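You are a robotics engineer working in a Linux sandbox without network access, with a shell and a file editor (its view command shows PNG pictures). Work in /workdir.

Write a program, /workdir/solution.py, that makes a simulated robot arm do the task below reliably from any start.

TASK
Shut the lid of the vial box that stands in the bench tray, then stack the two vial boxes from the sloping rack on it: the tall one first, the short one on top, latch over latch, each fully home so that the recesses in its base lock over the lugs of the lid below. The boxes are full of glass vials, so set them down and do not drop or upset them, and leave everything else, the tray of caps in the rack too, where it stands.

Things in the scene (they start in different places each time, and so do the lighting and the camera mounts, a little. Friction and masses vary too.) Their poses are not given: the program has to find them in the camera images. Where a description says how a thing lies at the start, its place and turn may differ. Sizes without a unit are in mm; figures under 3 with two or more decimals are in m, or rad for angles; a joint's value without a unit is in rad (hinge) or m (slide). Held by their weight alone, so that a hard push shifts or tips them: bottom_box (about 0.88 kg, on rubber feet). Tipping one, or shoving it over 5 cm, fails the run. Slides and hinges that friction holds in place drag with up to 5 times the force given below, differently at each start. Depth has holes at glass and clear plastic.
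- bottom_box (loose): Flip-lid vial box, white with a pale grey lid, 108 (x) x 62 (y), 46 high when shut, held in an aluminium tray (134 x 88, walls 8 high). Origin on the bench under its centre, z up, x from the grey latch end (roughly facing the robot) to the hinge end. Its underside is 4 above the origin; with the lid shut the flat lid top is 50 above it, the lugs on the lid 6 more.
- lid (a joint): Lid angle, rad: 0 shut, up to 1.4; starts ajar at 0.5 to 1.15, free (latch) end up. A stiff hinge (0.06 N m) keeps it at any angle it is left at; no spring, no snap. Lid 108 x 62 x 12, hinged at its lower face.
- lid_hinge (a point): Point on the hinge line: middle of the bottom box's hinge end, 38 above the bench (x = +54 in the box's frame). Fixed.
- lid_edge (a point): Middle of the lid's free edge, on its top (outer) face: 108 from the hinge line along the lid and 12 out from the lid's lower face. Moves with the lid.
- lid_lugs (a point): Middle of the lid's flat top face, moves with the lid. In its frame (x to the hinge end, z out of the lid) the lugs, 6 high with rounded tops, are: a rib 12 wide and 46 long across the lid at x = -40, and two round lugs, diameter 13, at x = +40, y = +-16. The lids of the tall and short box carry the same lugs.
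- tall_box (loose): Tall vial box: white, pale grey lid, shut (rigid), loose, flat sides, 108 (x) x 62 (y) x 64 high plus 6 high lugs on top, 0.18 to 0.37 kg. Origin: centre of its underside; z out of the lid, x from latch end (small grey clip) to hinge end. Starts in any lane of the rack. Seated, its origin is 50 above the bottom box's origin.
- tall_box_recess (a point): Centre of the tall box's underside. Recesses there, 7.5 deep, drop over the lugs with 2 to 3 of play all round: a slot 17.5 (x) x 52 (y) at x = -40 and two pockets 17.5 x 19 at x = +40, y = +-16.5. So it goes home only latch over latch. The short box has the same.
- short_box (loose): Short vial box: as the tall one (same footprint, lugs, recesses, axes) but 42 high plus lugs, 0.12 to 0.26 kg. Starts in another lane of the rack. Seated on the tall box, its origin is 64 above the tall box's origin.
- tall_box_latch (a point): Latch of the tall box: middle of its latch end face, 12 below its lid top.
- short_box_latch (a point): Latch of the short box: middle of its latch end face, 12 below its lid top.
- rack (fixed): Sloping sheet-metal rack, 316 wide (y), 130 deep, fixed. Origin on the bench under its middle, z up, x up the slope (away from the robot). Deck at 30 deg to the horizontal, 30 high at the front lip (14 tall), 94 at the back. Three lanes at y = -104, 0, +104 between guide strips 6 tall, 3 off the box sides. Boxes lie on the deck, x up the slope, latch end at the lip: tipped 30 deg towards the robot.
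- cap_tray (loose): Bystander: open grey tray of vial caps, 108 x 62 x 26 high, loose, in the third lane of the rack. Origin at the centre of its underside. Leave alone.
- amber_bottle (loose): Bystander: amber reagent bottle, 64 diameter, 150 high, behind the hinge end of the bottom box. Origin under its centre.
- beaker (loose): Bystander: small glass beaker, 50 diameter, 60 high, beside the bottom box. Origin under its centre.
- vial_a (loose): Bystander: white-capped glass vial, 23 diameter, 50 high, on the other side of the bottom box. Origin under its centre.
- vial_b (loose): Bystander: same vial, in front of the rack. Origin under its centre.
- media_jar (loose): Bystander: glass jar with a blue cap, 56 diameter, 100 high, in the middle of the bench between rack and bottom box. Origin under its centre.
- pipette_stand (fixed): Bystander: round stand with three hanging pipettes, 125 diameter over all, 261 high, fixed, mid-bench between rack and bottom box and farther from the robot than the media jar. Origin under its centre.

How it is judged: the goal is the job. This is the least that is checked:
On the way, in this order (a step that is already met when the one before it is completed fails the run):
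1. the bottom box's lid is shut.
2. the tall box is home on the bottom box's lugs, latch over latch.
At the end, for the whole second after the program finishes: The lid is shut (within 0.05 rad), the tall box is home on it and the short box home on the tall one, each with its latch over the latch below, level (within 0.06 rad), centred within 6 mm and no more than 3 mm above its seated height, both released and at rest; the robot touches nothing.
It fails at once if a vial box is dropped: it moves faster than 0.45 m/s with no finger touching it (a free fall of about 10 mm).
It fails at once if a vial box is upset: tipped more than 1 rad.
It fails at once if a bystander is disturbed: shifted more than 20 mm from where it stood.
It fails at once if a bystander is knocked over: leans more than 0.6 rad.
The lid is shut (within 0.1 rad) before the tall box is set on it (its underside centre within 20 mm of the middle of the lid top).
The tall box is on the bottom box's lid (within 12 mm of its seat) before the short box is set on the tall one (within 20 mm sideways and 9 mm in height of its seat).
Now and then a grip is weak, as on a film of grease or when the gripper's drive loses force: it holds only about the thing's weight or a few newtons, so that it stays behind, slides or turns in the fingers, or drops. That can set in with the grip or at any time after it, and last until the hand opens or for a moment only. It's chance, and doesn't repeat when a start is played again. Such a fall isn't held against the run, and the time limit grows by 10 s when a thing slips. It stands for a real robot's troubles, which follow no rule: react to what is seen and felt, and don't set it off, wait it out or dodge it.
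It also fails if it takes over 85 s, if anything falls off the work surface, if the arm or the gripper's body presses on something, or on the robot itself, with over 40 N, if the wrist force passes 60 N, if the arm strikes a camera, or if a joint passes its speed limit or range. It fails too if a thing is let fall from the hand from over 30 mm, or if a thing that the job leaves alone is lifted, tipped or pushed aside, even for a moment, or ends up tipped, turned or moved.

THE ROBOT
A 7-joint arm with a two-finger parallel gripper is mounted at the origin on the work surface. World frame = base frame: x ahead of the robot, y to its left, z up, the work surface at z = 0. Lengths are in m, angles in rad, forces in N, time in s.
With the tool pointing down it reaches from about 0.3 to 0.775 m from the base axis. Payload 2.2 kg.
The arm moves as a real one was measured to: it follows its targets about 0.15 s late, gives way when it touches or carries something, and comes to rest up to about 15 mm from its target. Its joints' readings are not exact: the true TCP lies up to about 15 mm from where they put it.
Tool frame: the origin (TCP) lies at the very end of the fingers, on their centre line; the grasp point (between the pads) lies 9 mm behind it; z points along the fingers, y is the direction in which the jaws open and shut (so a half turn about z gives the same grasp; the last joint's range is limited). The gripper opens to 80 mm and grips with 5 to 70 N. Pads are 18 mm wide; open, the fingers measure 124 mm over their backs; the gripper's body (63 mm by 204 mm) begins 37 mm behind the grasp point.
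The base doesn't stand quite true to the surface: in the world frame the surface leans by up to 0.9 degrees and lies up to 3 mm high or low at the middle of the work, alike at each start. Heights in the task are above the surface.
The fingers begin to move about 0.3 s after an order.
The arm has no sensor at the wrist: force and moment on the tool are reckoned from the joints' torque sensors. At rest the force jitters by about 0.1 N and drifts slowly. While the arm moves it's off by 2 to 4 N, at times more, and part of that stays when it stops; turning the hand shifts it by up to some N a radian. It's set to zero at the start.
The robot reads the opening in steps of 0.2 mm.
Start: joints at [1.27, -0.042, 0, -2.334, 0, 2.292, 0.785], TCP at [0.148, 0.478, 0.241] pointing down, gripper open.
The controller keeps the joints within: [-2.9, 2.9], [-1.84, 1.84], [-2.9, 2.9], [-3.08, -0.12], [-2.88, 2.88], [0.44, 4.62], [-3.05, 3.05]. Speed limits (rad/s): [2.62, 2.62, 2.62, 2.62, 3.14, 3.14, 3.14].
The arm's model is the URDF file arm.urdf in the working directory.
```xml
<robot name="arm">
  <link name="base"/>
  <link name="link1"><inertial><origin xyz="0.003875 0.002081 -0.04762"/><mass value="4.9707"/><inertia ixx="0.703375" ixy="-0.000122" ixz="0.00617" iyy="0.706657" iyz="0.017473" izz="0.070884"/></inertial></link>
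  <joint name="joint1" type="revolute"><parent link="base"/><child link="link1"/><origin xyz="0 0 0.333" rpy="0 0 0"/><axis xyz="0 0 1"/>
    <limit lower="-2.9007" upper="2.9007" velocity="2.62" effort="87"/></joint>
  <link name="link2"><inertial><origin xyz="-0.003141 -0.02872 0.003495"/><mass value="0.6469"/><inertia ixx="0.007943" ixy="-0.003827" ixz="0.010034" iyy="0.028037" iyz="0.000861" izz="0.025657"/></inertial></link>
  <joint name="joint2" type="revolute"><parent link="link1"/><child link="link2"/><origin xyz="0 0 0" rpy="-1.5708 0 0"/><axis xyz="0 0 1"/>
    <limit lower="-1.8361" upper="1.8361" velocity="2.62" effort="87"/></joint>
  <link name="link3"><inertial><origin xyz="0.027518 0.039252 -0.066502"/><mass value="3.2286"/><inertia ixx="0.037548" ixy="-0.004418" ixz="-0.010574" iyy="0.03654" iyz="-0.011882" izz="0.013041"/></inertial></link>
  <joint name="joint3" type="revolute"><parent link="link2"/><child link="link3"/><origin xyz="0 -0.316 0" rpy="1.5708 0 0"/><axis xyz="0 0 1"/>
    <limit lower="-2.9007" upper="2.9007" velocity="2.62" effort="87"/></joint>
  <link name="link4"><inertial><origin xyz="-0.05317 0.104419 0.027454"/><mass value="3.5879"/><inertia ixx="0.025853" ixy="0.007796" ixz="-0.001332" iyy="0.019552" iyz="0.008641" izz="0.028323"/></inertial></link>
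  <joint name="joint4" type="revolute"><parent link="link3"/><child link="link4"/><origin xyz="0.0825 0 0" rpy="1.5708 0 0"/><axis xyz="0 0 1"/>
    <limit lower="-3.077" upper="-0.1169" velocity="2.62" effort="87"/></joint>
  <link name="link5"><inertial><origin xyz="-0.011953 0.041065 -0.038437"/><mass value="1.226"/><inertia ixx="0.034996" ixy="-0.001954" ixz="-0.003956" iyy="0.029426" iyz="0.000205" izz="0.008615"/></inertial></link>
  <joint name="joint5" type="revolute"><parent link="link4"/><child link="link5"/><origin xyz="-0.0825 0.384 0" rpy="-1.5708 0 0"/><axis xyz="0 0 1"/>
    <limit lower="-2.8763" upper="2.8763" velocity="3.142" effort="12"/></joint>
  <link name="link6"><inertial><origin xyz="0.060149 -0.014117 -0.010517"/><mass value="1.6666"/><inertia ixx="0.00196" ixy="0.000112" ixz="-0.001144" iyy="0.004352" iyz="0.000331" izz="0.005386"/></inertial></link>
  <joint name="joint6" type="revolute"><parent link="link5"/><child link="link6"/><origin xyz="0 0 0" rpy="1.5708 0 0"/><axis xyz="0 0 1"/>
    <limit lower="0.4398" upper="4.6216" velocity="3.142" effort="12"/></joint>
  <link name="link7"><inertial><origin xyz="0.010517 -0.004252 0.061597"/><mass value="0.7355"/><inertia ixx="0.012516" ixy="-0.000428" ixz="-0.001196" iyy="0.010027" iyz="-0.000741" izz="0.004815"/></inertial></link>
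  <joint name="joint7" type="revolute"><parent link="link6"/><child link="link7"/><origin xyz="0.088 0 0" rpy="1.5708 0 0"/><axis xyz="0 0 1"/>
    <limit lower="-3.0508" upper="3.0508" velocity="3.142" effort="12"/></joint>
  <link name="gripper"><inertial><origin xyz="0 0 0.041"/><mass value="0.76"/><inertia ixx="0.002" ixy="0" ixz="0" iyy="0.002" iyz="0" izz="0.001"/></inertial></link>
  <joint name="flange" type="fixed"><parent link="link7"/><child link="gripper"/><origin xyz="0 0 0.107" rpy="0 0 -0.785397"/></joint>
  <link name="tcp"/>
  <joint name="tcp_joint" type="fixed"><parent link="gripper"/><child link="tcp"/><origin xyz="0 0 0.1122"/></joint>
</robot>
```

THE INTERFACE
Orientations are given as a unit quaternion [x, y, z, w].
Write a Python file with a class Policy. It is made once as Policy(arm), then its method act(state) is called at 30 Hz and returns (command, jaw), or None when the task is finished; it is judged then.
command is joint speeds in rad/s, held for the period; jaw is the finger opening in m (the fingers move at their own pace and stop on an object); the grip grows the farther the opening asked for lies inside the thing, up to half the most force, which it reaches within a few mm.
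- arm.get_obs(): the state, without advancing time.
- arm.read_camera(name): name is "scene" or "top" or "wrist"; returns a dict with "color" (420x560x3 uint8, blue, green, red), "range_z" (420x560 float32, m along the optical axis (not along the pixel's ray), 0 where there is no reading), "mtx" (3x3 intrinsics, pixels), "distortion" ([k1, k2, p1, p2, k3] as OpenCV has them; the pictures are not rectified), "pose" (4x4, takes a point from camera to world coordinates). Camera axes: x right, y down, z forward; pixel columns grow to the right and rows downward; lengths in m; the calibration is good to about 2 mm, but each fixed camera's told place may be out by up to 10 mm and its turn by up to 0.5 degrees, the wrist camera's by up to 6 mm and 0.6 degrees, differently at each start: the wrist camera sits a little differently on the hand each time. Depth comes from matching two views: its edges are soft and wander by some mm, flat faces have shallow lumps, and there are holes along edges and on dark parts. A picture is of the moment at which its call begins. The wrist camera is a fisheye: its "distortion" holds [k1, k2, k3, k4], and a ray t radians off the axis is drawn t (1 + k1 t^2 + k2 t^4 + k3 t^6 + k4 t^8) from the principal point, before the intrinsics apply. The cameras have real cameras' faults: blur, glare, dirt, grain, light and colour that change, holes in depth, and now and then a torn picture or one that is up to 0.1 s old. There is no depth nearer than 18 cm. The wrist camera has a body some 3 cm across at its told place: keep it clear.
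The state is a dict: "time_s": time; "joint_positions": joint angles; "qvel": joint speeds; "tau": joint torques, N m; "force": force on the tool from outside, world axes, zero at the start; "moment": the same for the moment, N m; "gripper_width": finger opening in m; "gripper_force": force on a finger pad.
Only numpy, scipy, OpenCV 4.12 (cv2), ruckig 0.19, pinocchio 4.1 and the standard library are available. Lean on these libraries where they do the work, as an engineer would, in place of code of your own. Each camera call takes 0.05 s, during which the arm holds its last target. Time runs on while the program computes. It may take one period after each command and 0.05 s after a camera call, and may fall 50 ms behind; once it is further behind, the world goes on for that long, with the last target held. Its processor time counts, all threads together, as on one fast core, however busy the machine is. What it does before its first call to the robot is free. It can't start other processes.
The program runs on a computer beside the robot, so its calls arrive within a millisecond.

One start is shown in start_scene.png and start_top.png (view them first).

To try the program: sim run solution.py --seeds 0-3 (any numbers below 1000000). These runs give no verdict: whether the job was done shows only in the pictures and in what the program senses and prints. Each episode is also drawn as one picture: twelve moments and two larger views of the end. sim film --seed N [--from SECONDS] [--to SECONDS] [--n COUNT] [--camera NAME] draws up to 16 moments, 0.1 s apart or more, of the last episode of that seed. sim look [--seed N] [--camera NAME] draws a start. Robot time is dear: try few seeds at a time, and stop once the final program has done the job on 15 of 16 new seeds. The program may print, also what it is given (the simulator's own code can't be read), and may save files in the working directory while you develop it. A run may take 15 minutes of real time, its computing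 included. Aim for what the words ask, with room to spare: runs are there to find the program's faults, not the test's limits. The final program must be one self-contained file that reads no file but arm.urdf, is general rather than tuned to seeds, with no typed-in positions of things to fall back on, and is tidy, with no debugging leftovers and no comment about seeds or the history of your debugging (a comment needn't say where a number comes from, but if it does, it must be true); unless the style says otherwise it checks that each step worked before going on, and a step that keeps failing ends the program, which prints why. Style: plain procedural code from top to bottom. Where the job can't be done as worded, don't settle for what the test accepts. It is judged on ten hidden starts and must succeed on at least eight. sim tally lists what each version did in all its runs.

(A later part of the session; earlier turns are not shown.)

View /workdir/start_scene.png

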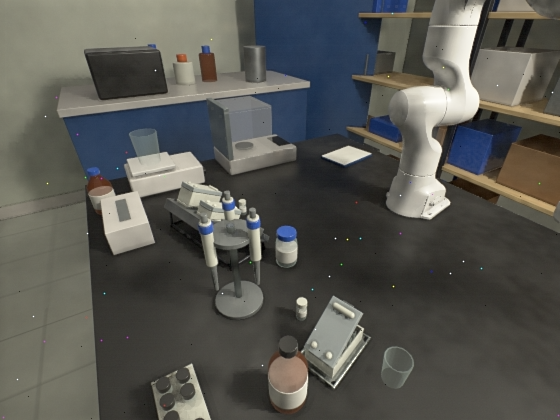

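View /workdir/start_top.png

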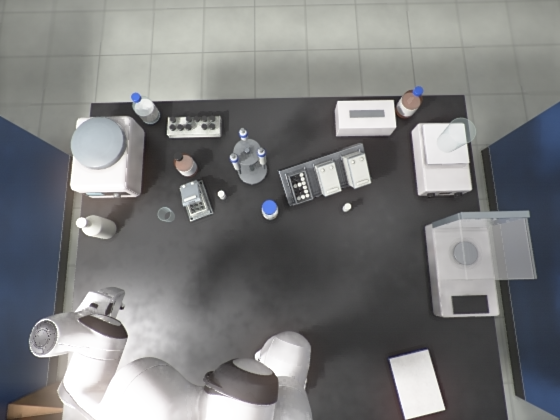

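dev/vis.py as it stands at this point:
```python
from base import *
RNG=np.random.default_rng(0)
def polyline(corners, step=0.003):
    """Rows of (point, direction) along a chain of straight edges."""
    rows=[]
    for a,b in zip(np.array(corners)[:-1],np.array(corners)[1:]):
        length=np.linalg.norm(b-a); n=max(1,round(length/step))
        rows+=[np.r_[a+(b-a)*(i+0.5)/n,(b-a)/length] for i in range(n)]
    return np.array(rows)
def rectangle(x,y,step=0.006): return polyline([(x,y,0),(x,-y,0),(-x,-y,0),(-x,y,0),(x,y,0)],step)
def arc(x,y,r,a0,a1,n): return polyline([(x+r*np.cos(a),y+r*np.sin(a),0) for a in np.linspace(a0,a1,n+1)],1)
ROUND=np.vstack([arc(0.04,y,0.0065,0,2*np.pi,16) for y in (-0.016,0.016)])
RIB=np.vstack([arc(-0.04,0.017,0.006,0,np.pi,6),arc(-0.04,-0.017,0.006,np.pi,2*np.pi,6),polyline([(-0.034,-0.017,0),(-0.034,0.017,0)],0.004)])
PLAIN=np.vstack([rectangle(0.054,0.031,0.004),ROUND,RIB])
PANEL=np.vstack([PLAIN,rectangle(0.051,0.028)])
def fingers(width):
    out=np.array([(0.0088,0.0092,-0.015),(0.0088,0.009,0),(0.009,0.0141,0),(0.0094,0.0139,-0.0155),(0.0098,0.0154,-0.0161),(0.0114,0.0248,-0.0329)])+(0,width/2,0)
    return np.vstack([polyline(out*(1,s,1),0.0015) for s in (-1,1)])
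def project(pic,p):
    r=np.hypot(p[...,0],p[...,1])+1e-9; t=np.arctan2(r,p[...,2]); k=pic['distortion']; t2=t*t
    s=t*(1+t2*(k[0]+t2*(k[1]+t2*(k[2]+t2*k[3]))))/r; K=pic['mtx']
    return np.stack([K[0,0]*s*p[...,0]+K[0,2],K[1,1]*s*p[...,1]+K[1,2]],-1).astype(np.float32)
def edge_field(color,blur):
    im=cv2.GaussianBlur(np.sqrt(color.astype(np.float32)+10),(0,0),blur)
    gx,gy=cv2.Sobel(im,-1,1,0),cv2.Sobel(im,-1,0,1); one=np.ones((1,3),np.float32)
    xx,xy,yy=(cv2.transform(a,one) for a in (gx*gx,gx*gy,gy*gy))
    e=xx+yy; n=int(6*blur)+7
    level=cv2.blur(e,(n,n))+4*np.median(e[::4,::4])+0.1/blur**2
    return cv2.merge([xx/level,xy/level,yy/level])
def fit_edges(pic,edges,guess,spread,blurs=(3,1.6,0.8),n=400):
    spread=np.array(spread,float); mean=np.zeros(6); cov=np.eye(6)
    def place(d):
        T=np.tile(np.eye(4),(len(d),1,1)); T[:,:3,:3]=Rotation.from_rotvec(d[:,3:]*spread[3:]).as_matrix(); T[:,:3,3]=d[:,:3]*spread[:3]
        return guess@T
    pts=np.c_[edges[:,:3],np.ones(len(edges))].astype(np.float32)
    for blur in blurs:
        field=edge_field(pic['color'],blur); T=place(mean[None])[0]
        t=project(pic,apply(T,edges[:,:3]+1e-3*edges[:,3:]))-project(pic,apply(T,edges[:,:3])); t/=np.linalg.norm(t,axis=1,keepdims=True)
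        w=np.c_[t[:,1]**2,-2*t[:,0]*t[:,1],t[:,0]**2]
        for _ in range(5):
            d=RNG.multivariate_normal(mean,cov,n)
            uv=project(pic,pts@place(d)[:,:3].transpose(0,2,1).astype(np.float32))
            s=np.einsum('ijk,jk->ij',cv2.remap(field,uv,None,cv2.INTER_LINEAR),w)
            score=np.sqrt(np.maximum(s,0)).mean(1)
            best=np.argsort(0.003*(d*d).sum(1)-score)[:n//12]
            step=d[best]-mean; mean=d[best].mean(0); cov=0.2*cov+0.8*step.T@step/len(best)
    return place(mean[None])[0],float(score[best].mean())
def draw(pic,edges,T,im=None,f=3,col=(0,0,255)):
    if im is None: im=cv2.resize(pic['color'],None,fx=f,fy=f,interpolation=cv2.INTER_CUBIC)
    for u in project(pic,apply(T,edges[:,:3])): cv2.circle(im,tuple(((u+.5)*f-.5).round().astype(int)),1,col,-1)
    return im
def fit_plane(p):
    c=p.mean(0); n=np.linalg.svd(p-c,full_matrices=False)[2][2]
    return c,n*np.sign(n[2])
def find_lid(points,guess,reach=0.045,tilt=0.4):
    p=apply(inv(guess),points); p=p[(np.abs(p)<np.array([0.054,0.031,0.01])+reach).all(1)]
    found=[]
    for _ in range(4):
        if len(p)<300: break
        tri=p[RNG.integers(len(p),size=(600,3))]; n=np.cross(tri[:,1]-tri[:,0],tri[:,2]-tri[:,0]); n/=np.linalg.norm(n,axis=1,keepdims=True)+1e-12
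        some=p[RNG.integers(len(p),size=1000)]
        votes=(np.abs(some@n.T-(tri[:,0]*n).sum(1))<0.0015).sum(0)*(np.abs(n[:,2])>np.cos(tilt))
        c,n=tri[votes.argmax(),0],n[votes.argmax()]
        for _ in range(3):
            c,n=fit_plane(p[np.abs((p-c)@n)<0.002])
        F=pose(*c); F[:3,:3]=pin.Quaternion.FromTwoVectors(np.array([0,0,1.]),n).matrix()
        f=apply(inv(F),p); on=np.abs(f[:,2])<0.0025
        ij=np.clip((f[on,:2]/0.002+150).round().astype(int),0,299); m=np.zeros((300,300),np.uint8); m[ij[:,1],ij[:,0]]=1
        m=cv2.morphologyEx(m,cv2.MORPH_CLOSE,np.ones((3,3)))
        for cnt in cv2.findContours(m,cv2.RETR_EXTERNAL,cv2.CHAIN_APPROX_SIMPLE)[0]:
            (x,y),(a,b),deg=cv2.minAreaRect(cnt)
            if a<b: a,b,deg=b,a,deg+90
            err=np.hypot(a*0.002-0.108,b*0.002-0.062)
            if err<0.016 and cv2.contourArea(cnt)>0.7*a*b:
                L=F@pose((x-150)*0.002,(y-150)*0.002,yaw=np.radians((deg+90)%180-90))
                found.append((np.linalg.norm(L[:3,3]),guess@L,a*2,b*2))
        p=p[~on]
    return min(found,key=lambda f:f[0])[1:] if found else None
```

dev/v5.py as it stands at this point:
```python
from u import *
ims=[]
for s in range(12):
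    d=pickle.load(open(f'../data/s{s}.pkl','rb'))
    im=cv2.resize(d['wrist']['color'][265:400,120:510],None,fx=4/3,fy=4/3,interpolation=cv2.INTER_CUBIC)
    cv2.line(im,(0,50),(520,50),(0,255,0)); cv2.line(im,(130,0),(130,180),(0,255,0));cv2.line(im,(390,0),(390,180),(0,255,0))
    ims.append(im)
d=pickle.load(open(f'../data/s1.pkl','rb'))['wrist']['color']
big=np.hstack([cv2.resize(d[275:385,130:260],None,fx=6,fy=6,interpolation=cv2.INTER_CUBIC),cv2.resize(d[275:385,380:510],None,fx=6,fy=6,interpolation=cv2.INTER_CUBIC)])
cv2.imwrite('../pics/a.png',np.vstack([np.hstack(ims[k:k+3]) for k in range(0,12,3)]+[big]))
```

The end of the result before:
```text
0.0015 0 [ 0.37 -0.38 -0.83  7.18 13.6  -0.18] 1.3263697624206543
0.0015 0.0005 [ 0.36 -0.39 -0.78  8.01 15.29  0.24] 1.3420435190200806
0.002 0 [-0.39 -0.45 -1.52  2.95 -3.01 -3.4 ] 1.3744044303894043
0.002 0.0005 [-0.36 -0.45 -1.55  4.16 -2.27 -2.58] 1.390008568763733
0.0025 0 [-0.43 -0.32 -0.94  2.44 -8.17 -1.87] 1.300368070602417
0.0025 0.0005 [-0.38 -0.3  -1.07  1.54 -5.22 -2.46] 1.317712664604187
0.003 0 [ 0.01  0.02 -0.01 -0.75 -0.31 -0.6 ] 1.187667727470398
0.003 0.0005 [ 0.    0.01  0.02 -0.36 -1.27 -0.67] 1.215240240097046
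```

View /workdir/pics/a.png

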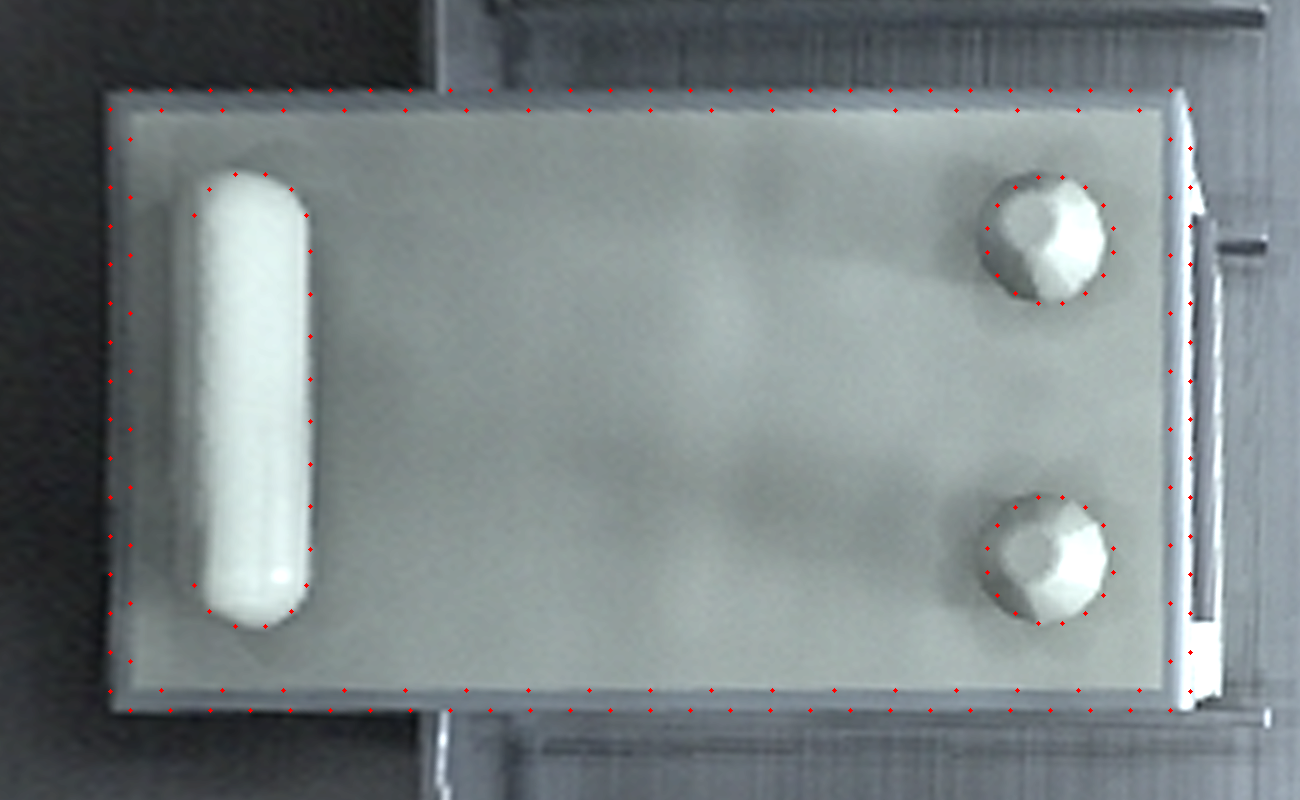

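```bash
cd /workdir; cat > solution.py <<'E'
"""Shut the vial box in the bench tray, then stack the tall and the short box on it.

The top camera gives the rough layout. Everything that must be exact is measured with the wrist
camera, close to where the hand will work, so that the errors of the joint readings cancel.

Poses are 4x4 matrices. A box is described by its "lid" frame: the middle of the lid's top face,
x to the hinge end, z out of the lid. The steps are generators that yield one command per period.
"""
from types import SimpleNamespace

import cv2
import numpy as np
import pinocchio as pin
from numpy.linalg import inv, norm
from ruckig import InputParameter, Ruckig, Trajectory
from scipy.interpolate import PchipInterpolator
from scipy.spatial.transform import Rotation

cv2.setNumThreads(1)
RANDOM = np.random.default_rng(0)

DT = 1 / 30
MODEL = pin.buildModelFromUrdf("arm.urdf")
DATA = MODEL.createData()
TCP = MODEL.getFrameId("tcp")
Q_LOW, Q_HIGH = MODEL.lowerPositionLimit + 0.06, MODEL.upperPositionLimit - 0.06
MAX_COMMAND = 0.7 * MODEL.velocityLimit

# A model of the arm's own controller (joint springs, a spring at the tool, dry friction).
JOINT_SPRING = np.diag([40.0, 30, 50, 25, 35, 25, 10])
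TOOL_SPRING = np.diag([400.0, 400, 400, 15, 15, 15])
FRICTION = np.array([0.42, 0.46, 0.52, 0.56, 0.62, 0.8, 0.38])
ROTOR_INERTIA = np.diag([0.4, 0.4, 0.4, 0.4, 0.1, 0.1, 0.1])
LAG = 0.12

HALF_LENGTH, HALF_WIDTH = 0.054, 0.031
HINGE_HEIGHT, LID_THICKNESS = 0.038, 0.012
SLOPE = np.radians(30)
HEIGHT = {"tall": 0.064, "short": 0.042}
GRIP_DEPTH = {"tall": 0.031, "short": 0.027}  # of the fingertips below the lid top
OPEN, SHUT, GRIP = 0.08, 0.0, 0.04
TRIES = 4

CELL = 0.006  # height map of the bench within reach
MAP_CORNER = np.array([0.27, -0.63])
MAP_SHAPE = (100, 210)


class Failure(Exception):
    """A step cannot be done; the program ends and prints why."""


# ---------------------------------------------------------------- geometry

def pose(x=0.0, y=0.0, z=0.0, roll=0.0, pitch=0.0, yaw=0.0):
    frame = np.eye(4)
    frame[:3, :3] = pin.rpy.rpyToMatrix(roll, pitch, yaw)
    frame[:3, 3] = x, y, z
    return frame


DOWN = pose(roll=np.pi)  # the hand over a lid: jaws across it, camera at the hinge end


def coordinates(frame):
    """x, y, z, roll, pitch, yaw: the inverse of pose()."""
    return np.r_[frame[:3, 3], pin.rpy.matrixToRpy(frame[:3, :3])]


def transform(frame, points):
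    return points @ frame[:3, :3].T + frame[:3, 3]


def difference(a, b):
    """Shift and turn, in world axes, that take pose b to pose a."""
    return np.r_[a[:3, 3] - b[:3, 3], pin.log3(a[:3, :3] @ b[:3, :3].T)]


def level(frame):
    x, y, z, _, _, yaw = coordinates(frame)
    return pose(x, y, z, yaw=yaw)


def forward(q):
    pin.framesForwardKinematics(MODEL, DATA, q)
    return DATA.oMf[TCP].homogeneous.copy()


def jacobian(q):
    return pin.computeFrameJacobian(MODEL, DATA, q, TCP, pin.LOCAL_WORLD_ALIGNED)


def inverse(hand, q):
    """Joint angles near q for a hand pose, with the elbow drawn upright."""
    for _ in range(4):
        jac = jacobian(q)
        solver = jac.T @ inv(jac @ jac.T + 1e-4 * np.eye(6))
        upright = np.array([0, 0, np.clip(-0.3 * q[2], -0.002, 0.002), 0, 0, 0, 0])
        step = solver @ difference(hand, forward(q)) + upright - solver @ jac @ upright
        q = np.clip(q + step, Q_LOW, Q_HIGH)
    return q


# ---------------------------------------------------------------- depth

def point_cloud(picture):
    rows, columns = np.nonzero(picture["range_z"] > 0)
    pixels = np.c_[columns, rows].astype(float)[:, None]
    distortion = np.array(picture["distortion"], float)
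    undistort = cv2.fisheye.undistortPoints if len(distortion) == 4 else cv2.undistortPoints
    rays = np.c_[undistort(pixels, picture["mtx"], distortion)[:, 0], np.ones(len(rows))]
    return transform(picture["pose"], rays * picture["range_z"][rows, columns][:, None])


def plane_frame(points):
    """A frame at the points' middle with z along their upward normal."""
    middle = points.mean(0)
    normal = np.linalg.svd(points - middle, full_matrices=False)[2][2]
    frame = pose(*middle)
    frame[:3, :3] = pin.Quaternion.FromTwoVectors(np.array([0, 0, 1.0]), normal * np.sign(normal[2])).matrix()
    return frame


def main_plane(points, thickness, max_tilt):
    """Frame of the best-filled plane that leans less than max_tilt (RANSAC)."""
    a, b, c = points[RANDOM.integers(len(points), size=(3, 500))]
    normals = np.cross(b - a, c - a)
    normals /= norm(normals, axis=1, keepdims=True) + 1e-12
    sample = points[RANDOM.integers(len(points), size=800)]
    near = np.abs(sample @ normals.T - (a * normals).sum(1)) < thickness
    frame = plane_frame(sample[near[:, np.argmax(near.sum(0) * (np.abs(normals[:, 2]) > np.cos(max_tilt)))]])
    for _ in range(2):
        frame = plane_frame(points[np.abs(transform(inv(frame), points)[:, 2]) < thickness])
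    return frame


def bench_frame(points, centre, radius):
    near = (np.abs(points[:, 2]) < 0.05) & (norm(points[:, :2] - centre, axis=1) < radius)
    if near.sum() < 1000:
        raise Failure("the bench is not visible")
    return main_plane(points[near][::3], 0.004, 0.1)


def lid_candidates(points, guess, reach, max_tilt=0.4):
    """Lid-sized flat rectangles within reach (x, y, z) of a guessed lid, the nearest first."""
    points = transform(inv(guess), points)
    points = points[(np.abs(points) < np.add((HALF_LENGTH, HALF_WIDTH, 0), reach)).all(1)]
    cell, half = 0.002, 200
    lids = []
    for _ in range(5):
        if len(points) < 300:
            break
        plane = main_plane(points, 0.002, max_tilt)
        local = transform(inv(plane), points)
        flat = np.abs(local[:, 2]) < 0.0025
        columns, rows = np.clip(np.round(local[flat, :2] / cell) + half, 0, 2 * half).astype(int).T
        mask = np.zeros((2 * half + 1, 2 * half + 1), np.uint8)
        mask[rows, columns] = 1
        mask = cv2.morphologyEx(mask, cv2.MORPH_CLOSE, np.ones((3, 3)))
        for outline in cv2.findContours(mask, cv2.RETR_EXTERNAL, cv2.CHAIN_APPROX_SIMPLE)[0]:
            (x, y), (length, width), degrees = cv2.minAreaRect(outline)
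            if length < width:
                length, width, degrees = width, length, degrees + 90
            misfit = np.hypot(length * cell - 2 * HALF_LENGTH, width * cell - 2 * HALF_WIDTH)
            if misfit < 0.016 and cv2.contourArea(outline) > 0.7 * length * width:
                yaw = np.radians((degrees + 90) % 180 - 90)
                lids.append(plane @ pose((x - half) * cell, (y - half) * cell, yaw=yaw))
        points = points[~flat]
    return [guess @ lid for lid in sorted(lids, key=lambda lid: norm(lid[:3, 3]))]


# ---------------------------------------------------------------- layout, from the top camera

def map_cells(points):
    cells = np.round((points[:, :2] - MAP_CORNER) / CELL).astype(int)
    inside = ((cells >= 0) & (cells < MAP_SHAPE)).all(1)
    return tuple(cells[inside].T), inside


def height_map(points):
    cells, inside = map_cells(points)
    heights = np.zeros(MAP_SHAPE, np.float32)
    np.maximum.at(heights, cells, points[inside, 2].astype(np.float32))
    return heights


def rack_heights(x, y):
    """Height of the loaded rack over its own x, y; NaN where anything may stand."""
    deck = (abs(x) < 0.056) & (abs(y) < 0.158)
    load = (abs((y + 0.052) % 0.104 - 0.052) < HALF_WIDTH) & (abs(y) < 0.15) & (x > -0.075) & (x < 0.02)
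    heights = np.select([load, deck], [0.112 + x * np.tan(SLOPE), 0.062 + x * np.tan(SLOPE)])
    return np.where((abs(x + 0.01) < 0.09) & (abs(y) < 0.175), heights, np.nan)


def open_box_heights(x, y, angle):
    """The same for the bottom box with its lid at an angle."""
    sin, cos = np.sin(angle), np.cos(angle)
    along = HALF_LENGTH + LID_THICKNESS * sin - x
    body = (abs(x) < HALF_LENGTH) & (abs(y) < HALF_WIDTH)
    lid = (along > 0) & (along < 2 * HALF_LENGTH * cos + LID_THICKNESS * sin) & (abs(y) < HALF_WIDTH)
    lid_heights = HINGE_HEIGHT + LID_THICKNESS * cos + np.minimum(along / cos, 2 * HALF_LENGTH) * sin
    heights = np.select([lid, body], [lid_heights, HINGE_HEIGHT])
    return np.where((abs(x) < 0.08) & (abs(y) < 0.052), heights, np.nan)


def match_shape(heights, shape, radius, yaws):
    """Root-mean-square misfit and pose of the place where a shape fits the height map best."""
    half = round(radius / CELL)
    x, y = np.mgrid[-half:half + 1, -half:half + 1] * CELL
    padded = np.pad(np.minimum(heights, 0.15), half)
    matches = []
    for yaw in yaws:
        template = shape(np.cos(yaw) * x + np.sin(yaw) * y, np.cos(yaw) * y - np.sin(yaw) * x).astype(np.float32)
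        mask = np.isfinite(template).astype(np.float32)
        costs = cv2.matchTemplate(padded, np.nan_to_num(template), cv2.TM_SQDIFF, mask=mask)
        cost, _, (column, row), _ = cv2.minMaxLoc(costs)
        matches.append((np.sqrt(cost / mask.sum()), pose(*(MAP_CORNER + CELL * np.array([row, column])), yaw=yaw)))
    return min(matches, key=lambda match: match[0])


def open_lid(base, angle):
    """Lid frame of the bottom box, from the box's origin and the lid's angle."""
    return base @ pose(HALF_LENGTH, 0, HINGE_HEIGHT, pitch=angle) @ pose(-HALF_LENGTH, 0, LID_THICKNESS)


def survey(robot):
    """Rough lid frames of the three boxes; also maps what the hand must keep clear of."""
    for _ in range(TRIES):
        points = point_cloud(robot.arm.read_camera("top"))
        points[:, 2] = transform(inv(bench_frame(points, (0.45, 0), 0.4)), points)[:, 2]
        heights = height_map(points)
        rack_misfit, rack = match_shape(heights, rack_heights, 0.2, np.arange(-1.3, 1.31, 0.08))
        box_misfit, base, angle = min(
            (match_shape(heights, lambda x, y: open_box_heights(x, y, a), 0.1, np.arange(-0.9, 0.91, 0.15)) + (a,)
             for a in (0.55, 0.75, 0.95, 1.12)), key=lambda match: match[0])
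        lanes = []
        for y in (-0.104, 0, 0.104):
            floor = rack @ pose(-0.056, y, 0.030, pitch=-SLOPE) @ pose(HALF_LENGTH)
            local = transform(inv(floor), points)
            load = local[(np.abs(local - (0, 0, 0.04)) < (0.03, 0.018, 0.05)).all(1), 2]
            lanes.append((np.median(load) if len(load) else 0.0, floor))
        _, short, tall = sorted(lanes, key=lambda lane: lane[0])
        load_misfit = max(abs(short[0] - HEIGHT["short"]), abs(tall[0] - HEIGHT["tall"]))
        if rack_misfit < 0.04 and box_misfit < 0.03 and load_misfit < 0.015:
            robot.obstacles = cv2.dilate(heights, cv2.getStructuringElement(cv2.MORPH_ELLIPSE, (11, 11)))
            return {"bottom": open_lid(base, angle),
                    "tall": tall[1] @ pose(z=HEIGHT["tall"]), "short": short[1] @ pose(z=HEIGHT["short"])}
    raise Failure("the top camera does not show the open box and the rack with both boxes")


# ---------------------------------------------------------------- edges, from the wrist camera

def polyline(corners, step):
    """Edge samples along a chain of corners: rows of a point and the edge's direction there."""
    samples = []
    for a, b in zip(np.array(corners[:-1]), np.array(corners[1:])):
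        count = max(1, round(norm(b - a) / step))
        samples += [np.r_[a + (b - a) * (i + 0.5) / count, (b - a) / norm(b - a)] for i in range(count)]
    return np.array(samples)


def rectangle(x, y):
    return polyline([(x, y, 0), (x, -y, 0), (-x, -y, 0), (-x, y, 0), (x, y, 0)], 0.005)


def arc(x, y, radius, start, turn):
    angles = np.linspace(start, start + turn, round(abs(turn) * 3.8) + 1)
    return polyline([(x + radius * np.cos(a), y + radius * np.sin(a), 0) for a in angles], 1)


LUG_EDGES = np.vstack([arc(0.04, 0.016, 0.0065, 0, 2 * np.pi), arc(0.04, -0.016, 0.0065, 0, 2 * np.pi),
                       arc(-0.04, 0.017, 0.006, 0, np.pi / 2), arc(-0.04, -0.017, 0.006, 0, -np.pi / 2),
                       polyline([(-0.034, -0.017, 0), (-0.034, 0.017, 0)], 0.003)])
PLAIN_EDGES = np.vstack([LUG_EDGES, rectangle(HALF_LENGTH, HALF_WIDTH)])
PANEL_EDGES = np.vstack([PLAIN_EDGES, rectangle(HALF_LENGTH - 0.002, HALF_WIDTH - 0.002)])
EDGES = {"bottom": PLAIN_EDGES, "tall": PANEL_EDGES, "short": PANEL_EDGES}
HELD_EDGES = PANEL_EDGES[PANEL_EDGES[:, 0] > 0]  # the hand hides the latch half
# Outline of an open finger's white part in the tool frame, triangulated from wrist pictures.
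FINGER = np.array([(8.8, 49.2, -17), (8.8, 49, -2), (9, 54.1, -2), (9.4, 53.9, -17.5),
                   (9.8, 55.4, -18.1), (11.4, 64.8, -34.9)]) / 1000
FINGER_EDGES = np.vstack([polyline(FINGER, 0.0015), polyline(FINGER * (1, -1, 1), 0.0015)])


def project(picture, points):
    """Fisheye pixels of camera-frame points, for arrays of any shape."""
    radius = np.hypot(points[..., 0], points[..., 1]) + 1e-9
    angle = np.arctan2(radius, points[..., 2])
    scale = angle * np.polyval(np.r_[picture["distortion"][::-1], 1], angle ** 2) / radius
    mtx = picture["mtx"]
    return (points[..., :2] * scale[..., None] * mtx.diagonal()[:2] + mtx[:2, 2]).astype(np.float32)


def edge_field(color, blur):
    """The picture's structure tensor (xx, xy, yy), relative to the contrast around each pixel."""
    image = cv2.GaussianBlur(np.sqrt(color.astype(np.float32) + 10), (0, 0), blur)
    gx, gy = cv2.Sobel(image, -1, 1, 0), cv2.Sobel(image, -1, 0, 1)
    xx, xy, yy = (cv2.transform(product, np.ones((1, 3))) for product in (gx * gx, gx * gy, gy * gy))
    energy, window = xx + yy, int(6 * blur) + 7
    contrast = cv2.blur(energy, (window, window)) + 4 * np.median(energy[::4, ::4]) + 0.1 / blur ** 2
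    return cv2.merge([xx / contrast, xy / contrast, yy / contrast])


def fit_edges(picture, edges, guess, spread, blurs=(3, 1.6, 0.8), count=400):
    """Camera-frame pose that lays model edges on the picture's, and a score (over 1 is a good fit).

    A cross-entropy search, coarse to fine; spread is the guess's uncertainty along and about its axes.
    """
    def poses(offsets):
        frames = np.tile(np.eye(4), (len(offsets), 1, 1))
        frames[:, :3, :3] = Rotation.from_rotvec(offsets[:, 3:] * spread[3:]).as_matrix()
        frames[:, :3, 3] = offsets[:, :3] * spread[:3]
        return guess @ frames

    points = np.c_[edges[:, :3], np.ones(len(edges))]
    mean, covariance = np.zeros(6), np.eye(6)
    for blur in blurs:
        field, frame = edge_field(picture["color"], blur), poses(mean[None])[0]
        along = (project(picture, transform(frame, edges[:, :3] + 0.001 * edges[:, 3:]))
                 - project(picture, transform(frame, edges[:, :3])))
        u, v = (along / norm(along, axis=1, keepdims=True)).T
        across = np.c_[v * v, -2 * u * v, u * u]
        for _ in range(5):
            offsets = RANDOM.multivariate_normal(mean, covariance, count)
            pixels = project(picture, points @ poses(offsets)[:, :3].transpose(0, 2, 1))
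            strength = np.einsum("ijk,jk->ij", cv2.remap(field, pixels, None, cv2.INTER_LINEAR), across)
            scores = np.sqrt(np.maximum(strength, 0)).mean(1)
            best = np.argsort(0.003 * (offsets ** 2).sum(1) - scores)[:count // 12]
            steps = offsets[best] - mean
            mean = offsets[best].mean(0)
            covariance = 0.2 * covariance + 0.8 * steps.T @ steps / len(best)
    return poses(mean[None])[0], scores[best].mean()


def calibrate_mount(robot):
    """Find the wrist camera's true place on the hand from where it sees the open fingers."""
    for _ in range(TRIES):
        hand = measured_hand(robot)
        picture = robot.arm.read_camera("wrist")
        told = inv(hand) @ picture["pose"]
        tool, score = fit_edges(picture, FINGER_EDGES, inv(told), (0.004,) * 3 + (0.005,) * 3, (5, 2.5, 1.2, 0.8))
        if score > 1.3:
            robot.mount, robot.mount_error = inv(tool), inv(tool @ told)
            return
    raise Failure("the wrist camera does not show the fingers")


def wrist_picture(robot):
    picture = robot.arm.read_camera("wrist")
    return dict(picture, pose=picture["pose"] @ robot.mount_error)


def refine_lid(picture, name, guess):
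    lid, score = fit_edges(picture, EDGES[name], inv(picture["pose"]) @ guess,
                           (0.0025, 0.0025, 0.0015, 0.008, 0.008, 0.02))
    return picture["pose"] @ lid, score


def find_lid(robot, name, guess):
    """The lid near a guess, by depth and then by edges, and the depth points; the lid may be None."""
    for _ in range(3):
        picture = wrist_picture(robot)
        points = point_cloud(picture)
        for candidate in lid_candidates(points, guess, (0.05, 0.05, 0.04))[:1]:
            lid, score = refine_lid(picture, name, candidate)
            if score > 0.8:
                return lid, points
    return None, points


def find_held_lid(robot, expected):
    """The held box's lid in the tool frame, or None if the hand has lost it."""
    for _ in range(3):
        if abs(robot.arm.get_obs()["gripper_width"] - 2 * HALF_WIDTH) > 0.005:
            return None
        picture = wrist_picture(robot)
        guess = inv(robot.mount) @ expected
        lid, score = fit_edges(picture, HELD_EDGES, guess, (0.002, 0.001, 0.002, 0.008, 0.02, 0.008), (4, 2, 1.1))
        if score < 0.9:
            lid, score = fit_edges(picture, HELD_EDGES, guess, (0.008, 0.001, 0.01, 0.008, 0.25, 0.008),
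                                   (7, 4, 2, 1.1), 1500)
        if score > 0.8:
            return robot.mount @ lid
    return None


# ---------------------------------------------------------------- motion

def measured_hand(robot):
    return forward(robot.arm.get_obs()["joint_positions"])


def tick(robot, hand):
    """Command one period towards a hand pose.

    While robot.firm is set, feedback cancels the arm's friction and sag; otherwise the corrections
    are frozen, and the arm is a soft spring that gives way to what it touches.
    """
    state = robot.arm.get_obs()
    q = inverse(hand, robot.q)
    speed = (q - robot.q) / DT
    jac = jacobian(q)
    compliance = inv(JOINT_SPRING + jac.T @ TOOL_SPRING @ jac)
    if robot.firm:
        error = robot.q - state["joint_positions"]
        robot.sag = np.clip(robot.sag + 5 * DT * np.clip(error, -0.01, 0.01), -0.06, 0.06)
        robot.trim = error + compliance @ (FRICTION * np.tanh((error + 0.15 * speed) / 0.002))
    inertia = (pin.crba(MODEL, DATA, q) + ROTOR_INERTIA) @ (speed - robot.speed) / DT
    target = np.clip(q + LAG * speed + compliance @ inertia + robot.trim + robot.sag, Q_LOW - 0.04, Q_HIGH + 0.04)
    command = np.clip((target - robot.target) / DT, -MAX_COMMAND, MAX_COMMAND)
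    robot.hand, robot.q, robot.speed, robot.target = hand, q, speed, robot.target + command * DT
    if robot.jaw == GRIP and state["gripper_width"] > 2 * HALF_WIDTH - 0.003:
        robot.last_held = hand
    yield command, robot.jaw


def wait(robot, seconds):
    for _ in range(round(seconds / DT)):
        yield from tick(robot, robot.hand)


def settle(robot, tolerance=0.002, patience=1.0):
    """Wait until the hand rests within a tolerance of where it should be."""
    calm = 0
    for _ in range(round(patience / DT)):
        yield from tick(robot, robot.hand)
        error = difference(robot.hand, measured_hand(robot))
        calm = calm + 1 if norm(error[:3]) < tolerance and norm(error[3:]) < 8 * tolerance else 0
        if calm == 5:
            return


def spline(hands):
    """A smooth path through hand poses that does not overshoot them, and its length."""
    knots = np.array([coordinates(hand @ DOWN) for hand in hands])
    knots[:, 5] = np.unwrap(knots[:, 5])
    steps = np.diff(knots, axis=0)
    lengths = np.r_[0, np.cumsum(np.maximum(norm(steps[:, :3], axis=1), 0.25 * norm(steps[:, 3:], axis=1)) + 1e-6)]
    curve = PchipInterpolator(lengths, knots)
    return lambda distance: pose(*curve(distance)) @ DOWN, lengths[-1]


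def move(robot, hands, speed, max_force=25.0):
    """Follow a path through hand poses; stop and return False on meeting more than max_force."""
    path, length = spline([robot.hand] + hands)
    limits, timing = InputParameter(1), Trajectory(1)
    limits.target_position, limits.max_velocity = [length], [speed]
    limits.max_acceleration, limits.max_jerk = [0.7], [3.0]
    Ruckig(1).calculate(limits, timing)
    force = robot.arm.get_obs()["force"]
    for time in np.arange(DT, timing.duration + DT, DT):
        yield from tick(robot, path(timing.at_time(min(time, timing.duration))[0][0]))
        if norm(robot.arm.get_obs()["force"] - force) > max_force:
            return False
    return True


def move_freely(robot, hands, speed):
    if not (yield from move(robot, hands, speed)):
        raise Failure("the hand ran into something")


def grid(xs, ys, z):
    return np.array([(x, y, z) for x in xs for y in ys])


# The lowest parts of the gripper's body, the fingers and the camera, in the tool frame.
HAND_POINTS = np.vstack([grid((-0.032, 0.032), np.linspace(-0.102, 0.102, 7), -0.046),
                         grid((0,), (-0.05, 0, 0.05), 0), grid((0.09,), (-0.035, -0.01), -0.075)])


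def travel(robot, leaving, arriving, speed, load=np.empty((0, 3))):
    """Go through the leaving and arriving poses, joined by the shortest route that clears the map."""
    start = coordinates(([robot.hand] + leaving)[-1] @ DOWN)
    end = coordinates(arriving[0] @ DOWN)
    routes = [[]]
    for radius in (0.34, 0.4, 0.46, 0.52):
        for rise in (0, 0.03, 0.06, 0.1, 0.16):
            route = []
            for share in (0.3, 0.7):
                bearing = (1 - share) * np.arctan2(start[1], start[0]) + share * np.arctan2(end[1], end[0])
                _, _, z, *turn = (1 - share) * start + share * end
                route.append(pose(radius * np.cos(bearing), radius * np.sin(bearing), z + rise, *turn) @ DOWN)
            routes.append(route)

    def cost(route):
        path, length = spline([pose(*start) @ DOWN] + route + arriving[:1])
        hands = [path(distance) for distance in np.linspace(0, length, 25)]
        points = np.vstack([transform(hand, np.vstack([HAND_POINTS, load])) for hand in hands])
        cells, inside = map_cells(points)
        too_low = np.maximum(robot.obstacles[cells] + 0.03 - points[inside, 2], 0)
        too_near_base = max(0.0, 0.32 - min(norm(hand[:2, 3]) for hand in hands))
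        return length + 2 * too_low.sum() + 30 * too_near_base

    yield from move_freely(robot, leaving + min(routes, key=cost) + arriving, speed)


def soften(robot, hands, speed):
    """Move with the arm soft, to press on something."""
    robot.firm = False
    yield from move(robot, hands, speed)


def stiffen(robot):
    """Take the pressure off and hold the hand firmly where it has ended up."""
    yield from move(robot, [measured_hand(robot)], 0.2)
    robot.firm = True


def open_hand(robot):
    robot.jaw = OPEN
    for _ in range(round(2 / DT)):
        yield from tick(robot, robot.hand)
        if robot.arm.get_obs()["gripper_width"] > OPEN - 0.004:
            return
    raise Failure("the gripper does not open")


# ---------------------------------------------------------------- the steps

def far_view(lid):
    """Hand pose from which the camera has depth on the whole lid."""
    return lid @ pose(-0.03, 0, 0.135) @ DOWN


def near_view(lid):
    """Hand pose just over a lid, much the same as when a box is set on it."""
    return lid @ pose(z=0.028) @ DOWN


def inspect(robot, name, guess):
    """Withdraw from a lid and measure it on the way: returns the lid (or None) and the depth points."""
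    yield from move_freely(robot, [near_view(guess)], 0.15)
    yield from settle(robot)
    close_ups = [wrist_picture(robot), wrist_picture(robot)]
    yield from move_freely(robot, [far_view(guess)], 0.3)
    yield from settle(robot)
    lid, points = find_lid(robot, name, guess)
    if lid is not None:
        closer, score = max((refine_lid(picture, name, lid) for picture in close_ups), key=lambda fit: fit[1])
        lid = closer if score > 0.8 else lid
    return lid, points


def hinge_state(lid, points):
    """The bottom box's origin and its lid's angle, from the lid and the bench around it."""
    bench = bench_frame(points, lid[:2, 3], 0.2)
    hinge = inv(bench) @ lid @ pose(HALF_LENGTH, 0, -LID_THICKNESS)
    yaw = np.arctan2(-hinge[0, 1], hinge[1, 1])
    base = bench @ pose(*hinge[:3, 3], yaw=yaw) @ pose(-HALF_LENGTH, 0, -HINGE_HEIGHT)
    return base, coordinates(inv(base) @ lid)[4]


def push_pose(base, angle):
    """Hand pose with the fingertips' near edge on the lid, between the rib and the round lugs."""
    contact = (inv(base) @ open_lid(base, angle) @ pose(-0.018))[:3, 3]
    return base @ pose(*contact) @ pose(0.009) @ DOWN


def shut_lid(robot, guess):
    """Swing the bottom box's lid down with the fingertips; returns the shut lid."""
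    robot.jaw = SHUT
    yield from travel(robot, [], [pose(z=0.17) @ level(guess) @ DOWN], 0.4)
    yield from settle(robot)
    lid, points = find_lid(robot, "bottom", guess)
    for _ in range(TRIES):
        if lid is None:
            raise Failure("the wrist camera does not find the bottom box's lid")
        base, angle = hinge_state(lid, points)
        print(f"lid angle {angle:.3f} rad")
        if abs(angle) < 0.025:
            return lid
        robot.jaw = SHUT
        swing = [push_pose(base, a) for a in np.linspace(angle + 0.2, 0.08, 8)]
        yield from move_freely(robot, [pose(z=0.05) @ swing[0], swing[0]], 0.2)
        yield from move(robot, swing[1:], 0.06, max_force=12)
        yield from soften(robot, [pose(z=-0.02) @ robot.hand], 0.05)
        yield from wait(robot, 0.3)
        yield from stiffen(robot)
        lid, points = yield from inspect(robot, "bottom", open_lid(base, 0))
    raise Failure("the lid does not shut")


def pick(robot, name, lid):
    """Grip a box seen from the far view and lift it clear; returns its lid in the tool frame, or None."""
    yield from move_freely(robot, [near_view(lid)], 0.25)
    yield from settle(robot)
    closer, score = refine_lid(wrist_picture(robot), name, lid)
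    lid = closer if score > 0.8 else lid
    grip = lid @ pose(z=-GRIP_DEPTH[name]) @ DOWN
    robot.last_held = grip
    if not (yield from move(robot, [lid @ pose(z=0.012) @ DOWN, grip], 0.08, max_force=12)):
        print("the fingers met something on the way down")
        return None
    yield from settle(robot)
    robot.firm, robot.jaw = False, GRIP
    yield from wait(robot, 0.8)
    yield from stiffen(robot)
    expected = inv(robot.hand) @ lid
    expected = DOWN @ pose(expected[0, 3], 0, -expected[2, 3], pitch=coordinates(DOWN @ expected)[4])
    gripped = robot.hand
    yield from move(robot, [gripped @ pose(z=-0.024)], 0.08)
    yield from settle(robot)
    held = find_held_lid(robot, expected)
    if held is not None and norm(difference(held, expected) / (0.008, 0.008, 0.006, 0.1, 0.12, 0.1), np.inf) < 1:
        return held
    print(f"the {name} box did not come up firmly")
    if robot.arm.get_obs()["gripper_width"] > 2 * HALF_WIDTH - 0.005:
        yield from soften(robot, [gripped], 0.04)
        yield from stiffen(robot)
    return None


def carry(robot, name, held, seat):
    """Bring the held box level over its seat; returns its lid in the tool frame there, or None."""
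    lid = robot.hand @ held
    over = pose(z=0.035) @ seat @ inv(held)
    if norm((lid - seat)[:2, 3]) < 0.05:
        yield from move_freely(robot, [over], 0.1)
    else:
        underside = transform(held, grid((-HALF_LENGTH, 0, HALF_LENGTH), (-HALF_WIDTH, HALF_WIDTH), -HEIGHT[name]))
        clear = level(lid) @ pose(-0.06)
        clear[2, 3] = max(lid[2, 3] + 0.02, 0.115 + HEIGHT[name])
        leaving = [robot.hand @ pose(z=-0.02), clear @ inv(held)]
        arriving = [seat @ pose(-0.05, 0, 0.055) @ inv(held), over]
        yield from travel(robot, leaving, arriving, 0.28, underside)
    yield from settle(robot)
    return find_held_lid(robot, held)


def set_down(robot, held, seat):
    """Lower the held box over the lugs, press it home and let go."""
    def gap():
        return (inv(seat) @ measured_hand(robot) @ held)[2, 3]

    yield from move(robot, [seat @ pose(z=0.012) @ inv(held)], 0.08, max_force=12)
    yield from settle(robot, 0.0008, 1.5)
    yield from move(robot, [seat @ pose(z=0.002) @ inv(held)], 0.02, max_force=6)
    yield from soften(robot, [seat @ pose(z=-0.014) @ inv(held)], 0.04)
    yield from wait(robot, 0.3)
    if gap() > 0.002:
        print(f"the box stands {1000 * gap():.1f} mm high: working it over the lugs")
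        for time in np.arange(0, 4, DT):
            x, y = min(0.008 * time, 0.004 + 0.003 * time) * np.array([np.cos(7 * time), np.sin(7 * time)])
            yield from tick(robot, seat @ pose(x, y, -0.014) @ inv(held))
            if gap() < 0.0015:
                break
    print(f"letting go {1000 * gap():.1f} mm over the seat")
    yield from stiffen(robot)
    yield from open_hand(robot)


def recover(robot, name, others):
    """Find a box again near where the hand last had it; the hand ends at its far view."""
    yield from open_hand(robot)
    x, y, _, _, _, yaw = coordinates(robot.last_held @ DOWN)
    place = pose(x, y, 0.09, yaw=yaw)
    yield from travel(robot, [robot.hand @ pose(z=-0.06)], [place @ pose(-0.04, 0, 0.19) @ DOWN], 0.3)
    yield from settle(robot)
    for _ in range(3):
        picture = wrist_picture(robot)
        for candidate in lid_candidates(point_cloud(picture), place, (0.13, 0.15, 0.075), 0.8):
            if all(norm((candidate - other)[:3, 3]) > 0.025 for other in others):
                lid, score = max((refine_lid(picture, name, candidate @ pose(yaw=turn)) for turn in (0, np.pi)),
                                 key=lambda fit: fit[1])
                if score > 0.8:
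                    return lid
    raise Failure(f"the {name} box is lost, or does not lie lid up")


def stack(robot, name, lid, below, others):
    """Fetch a box and set it home on the lid below; returns its own lid there."""
    seat = below @ pose(z=HEIGHT[name])
    for _ in range(TRIES):
        robot.jaw = OPEN
        yield from travel(robot, [], [far_view(lid)], 0.4)
        yield from settle(robot)
        lid, _ = find_lid(robot, name, lid)
        if lid is None:
            raise Failure(f"the wrist camera does not find the {name} box")
        held = yield from pick(robot, name, lid)
        if held is not None:
            held = yield from carry(robot, name, held, seat)
        lid = None
        if held is not None:
            yield from set_down(robot, held, seat)
            lid, _ = yield from inspect(robot, name, seat)
        if lid is None:
            print(f"looking for the {name} box")
            lid = yield from recover(robot, name, others + [below])
        x, y, z, roll, pitch, yaw = coordinates(inv(seat) @ lid)
        print(f"{name} box: {1000 * x:.1f}, {1000 * y:.1f}, {1000 * z:.1f} mm from its seat, "
              f"tilted {np.hypot(roll, pitch):.3f}, turned {yaw:.3f} rad")
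        if np.hypot(x, y) < 0.005 and abs(z) < 0.0022 and np.hypot(roll, pitch) < 0.04 and abs(yaw) < 0.1:
            return lid
    raise Failure(f"the {name} box does not go home")


def job(arm):
    q = arm.get_obs()["joint_positions"].copy()
    robot = SimpleNamespace(arm=arm, hand=forward(q), q=q, target=q, speed=np.zeros(7), sag=np.zeros(7),
                            trim=np.zeros(7), firm=True, jaw=OPEN, last_held=None)
    try:
        calibrate_mount(robot)
        rough = survey(robot)
        bottom = yield from shut_lid(robot, rough["bottom"])
        tall = yield from stack(robot, "tall", rough["tall"], bottom, [rough["short"]])
        yield from stack(robot, "short", rough["short"], tall, [bottom])
        print("done: the lid is shut and both boxes are home")
    except Failure as reason:
        print(f"stopped: {reason}")


class Policy:
    def __init__(self, arm):
        self.commands = job(arm)

    def act(self, state):
        return next(self.commands, None)
E
cat > dev/hook.py <<'E'

# ---- dev recording
import pickle as _pk, time as _tm, builtins as _b
_REC=dict(fits=[],log=[],pics=[]); _ARM=[]
def _t(): return _ARM[0].get_obs()['time_s']
def print(*a): _b.print('%5.1f'%_t(),*a)
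_fit=fit_edges
def fit_edges(picture,edges,guess,spread,*a):
    T,s=_fit(picture,edges,guess,spread,*a)
    if not any(p['color'] is picture['color'] for p in _REC['pics']): _REC['pics'].append(picture)
    _REC['fits'].append((_t(),picture,edges,guess,T,s,spread)); return T,s
_lc=lid_candidates
def lid_candidates(*a):
    r=_lc(*a)
    if not r: print('DEV no candidates')
    return r
_wp=wrist_picture
def wrist_picture(robot):
    p=_wp(robot); p['t']=_t(); _REC['pics'].append(p); _REC['mount']=robot.mount; return p
_tick=tick
def tick(robot,hand):
    _REC['log'].append((robot.arm.get_obs(),robot.hand,robot.firm,robot.jaw,robot.target))
    yield from _tick(robot,hand)
class Policy:
    def __init__(s,arm): _ARM.append(arm); s.g=job(arm); s.f='/workdir/data/rec_%d.pkl'%_tm.time_ns(); _b.print(s.f); s.n=0
    def save(s): _pk.dump(_REC,open(s.f,'wb'))
    def act(s,st):
        try: r=next(s.g,None)
        except Exception: s.save(); raise
        if r is None: s.save()
        return r
E
cat > dev/go.sh <<'E'
#!/bin/bash
cd /workdir; cat solution.py dev/hook.py > dev/rec.py; sim run dev/rec.py --seeds $1 > /tmp/o.txt 2>&1
python3 - <<'P'
import re,os
t=open('/tmp/o.txt').read()
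for s,f in re.findall(r'seed (\d+): .*?(/workdir/data/rec_\d+.pkl)',t,re.S):
    if os.path.exists(f): os.rename(f,f'/workdir/data/r{s}.pkl')
print('\n'.join(l for l in t.splitlines() if 'data/rec_' not in l and 'printed:' not in l).replace('(forces smoothed over 0.04 s; joint_speed as a share of its limit)',''))
P
E
chmod +x dev/go.sh
cat > dev/t1.py <<'E'
import sys,pickle,time; sys.path.insert(0,'/workdir')
import solution as S, numpy as np
from solution import *
np.set_printoptions(precision=3,suppress=True,linewidth=160)
ms=S.match_shape
for s in range(12):
    d=pickle.load(open(f'data/s{s}.pkl','rb')); n=[0]; M=[]
    def rc(name): n[0]+=1; return d[name]
    def m(*a): r=ms(*a); M.append(r[0]); return r
    S.match_shape=m
    r=SimpleNamespace(arm=SimpleNamespace(read_camera=rc,get_obs=lambda:d['st']))
    t=time.time(); calibrate_mount(r); R=survey(r); print(s,n,round(time.time()-t,2),np.array(M),coordinates(R['bottom']),coordinates(R['tall']),r.mount_error[:3,3]*1000)
M=pin.crba(MODEL,DATA,d['st']['joint_positions']); print(np.abs(M-M.T).max())
E
OMP_NUM_THREADS=1 python3 dev/t1.py
```

```text
0 [2] 1.68 [0.032 0.025 0.02  0.019 0.025] [ 0.505 -0.23   0.089 -0.     0.95   0.3  ] [ 0.6    0.32   0.112  0.    -0.524 -0.5  ] [-2.633 -2.77   1.078]
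1 [2] 1.32 [0.028 0.028 0.023 0.02  0.026] [ 0.458  0.373  0.089  0.     0.95  -0.15 ] [ 0.467 -0.089  0.112  0.    -0.524  0.14 ] [ 3.604 -1.728  0.674]
2 [2] 1.27 [0.03  0.031 0.03  0.027 0.025] [ 0.509 -0.318  0.092  0.     1.12  -0.15 ] [ 0.454  0.257  0.112  0.    -0.524 -0.42 ] [-1.004 -3.186 -1.437]
3 [2] 1.48 [0.03  0.031 0.028 0.024 0.022] [ 0.591  0.168  0.092  0.     1.12  -0.3  ] [ 0.467 -0.165  0.112  0.    -0.524 -0.26 ] [-0.578  0.275  2.92 ]
4 [2] 1.36 [0.028 0.026 0.021 0.02  0.023] [ 0.565 -0.154  0.089  0.     0.95  -0.3  ] [ 0.445  0.19   0.112 -0.    -0.524  0.06 ] [-0.469  3.054 -3.548]
5 [2] 1.19 [0.029 0.025 0.021 0.024 0.029] [ 0.464  0.362  0.084  0.     0.75  -0.45 ] [ 0.43  -0.348  0.112  0.    -0.524 -0.34 ] [-1.686  4.939 -0.597]
6 [2] 1.29 [0.03  0.019 0.018 0.022 0.026] [ 0.509 -0.306  0.084  0.     0.75   0.   ] [ 0.594  0.14   0.112  0.    -0.524 -0.5  ] [-1.568 -0.907  4.671]
7 [2] 1.22 [0.028 0.02  0.02  0.024 0.028] [0.518 0.196 0.076 0.    0.55  0.3  ] [ 0.491 -0.03   0.112  0.    -0.524 -0.1  ] [1.918 0.619 1.918]
8 [2] 1.54 [0.028 0.031 0.031 0.03  0.026] [ 0.545 -0.276  0.092  0.     1.12   0.   ] [ 0.539  0.119  0.112  0.    -0.524 -0.02 ] [ 2.387 -1.335  1.63 ]
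9 [2] 1.59 [0.029 0.021 0.017 0.02  0.027] [0.514 0.313 0.084 0.    0.75  0.3  ] [ 0.579 -0.165  0.112  0.    -0.524 -0.02 ] [-2.828 -0.499  2.627]
10 [2] 1.45 [0.03  0.031 0.029 0.025 0.023] [ 0.633 -0.144  0.092  0.     1.12   0.3  ] [ 0.478  0.168  0.112  0.    -0.524 -0.34 ] [ 3.266 -2.169 -3.047]
11 [2] 1.66 [0.03  0.018 0.021 0.026 0.029] [ 0.416 -0.34   0.076  0.     0.55  -0.3  ] [ 0.516  0.232  0.112  0.    -0.524 -0.74 ] [-1.291 -3.367 -2.436]
0.0
```

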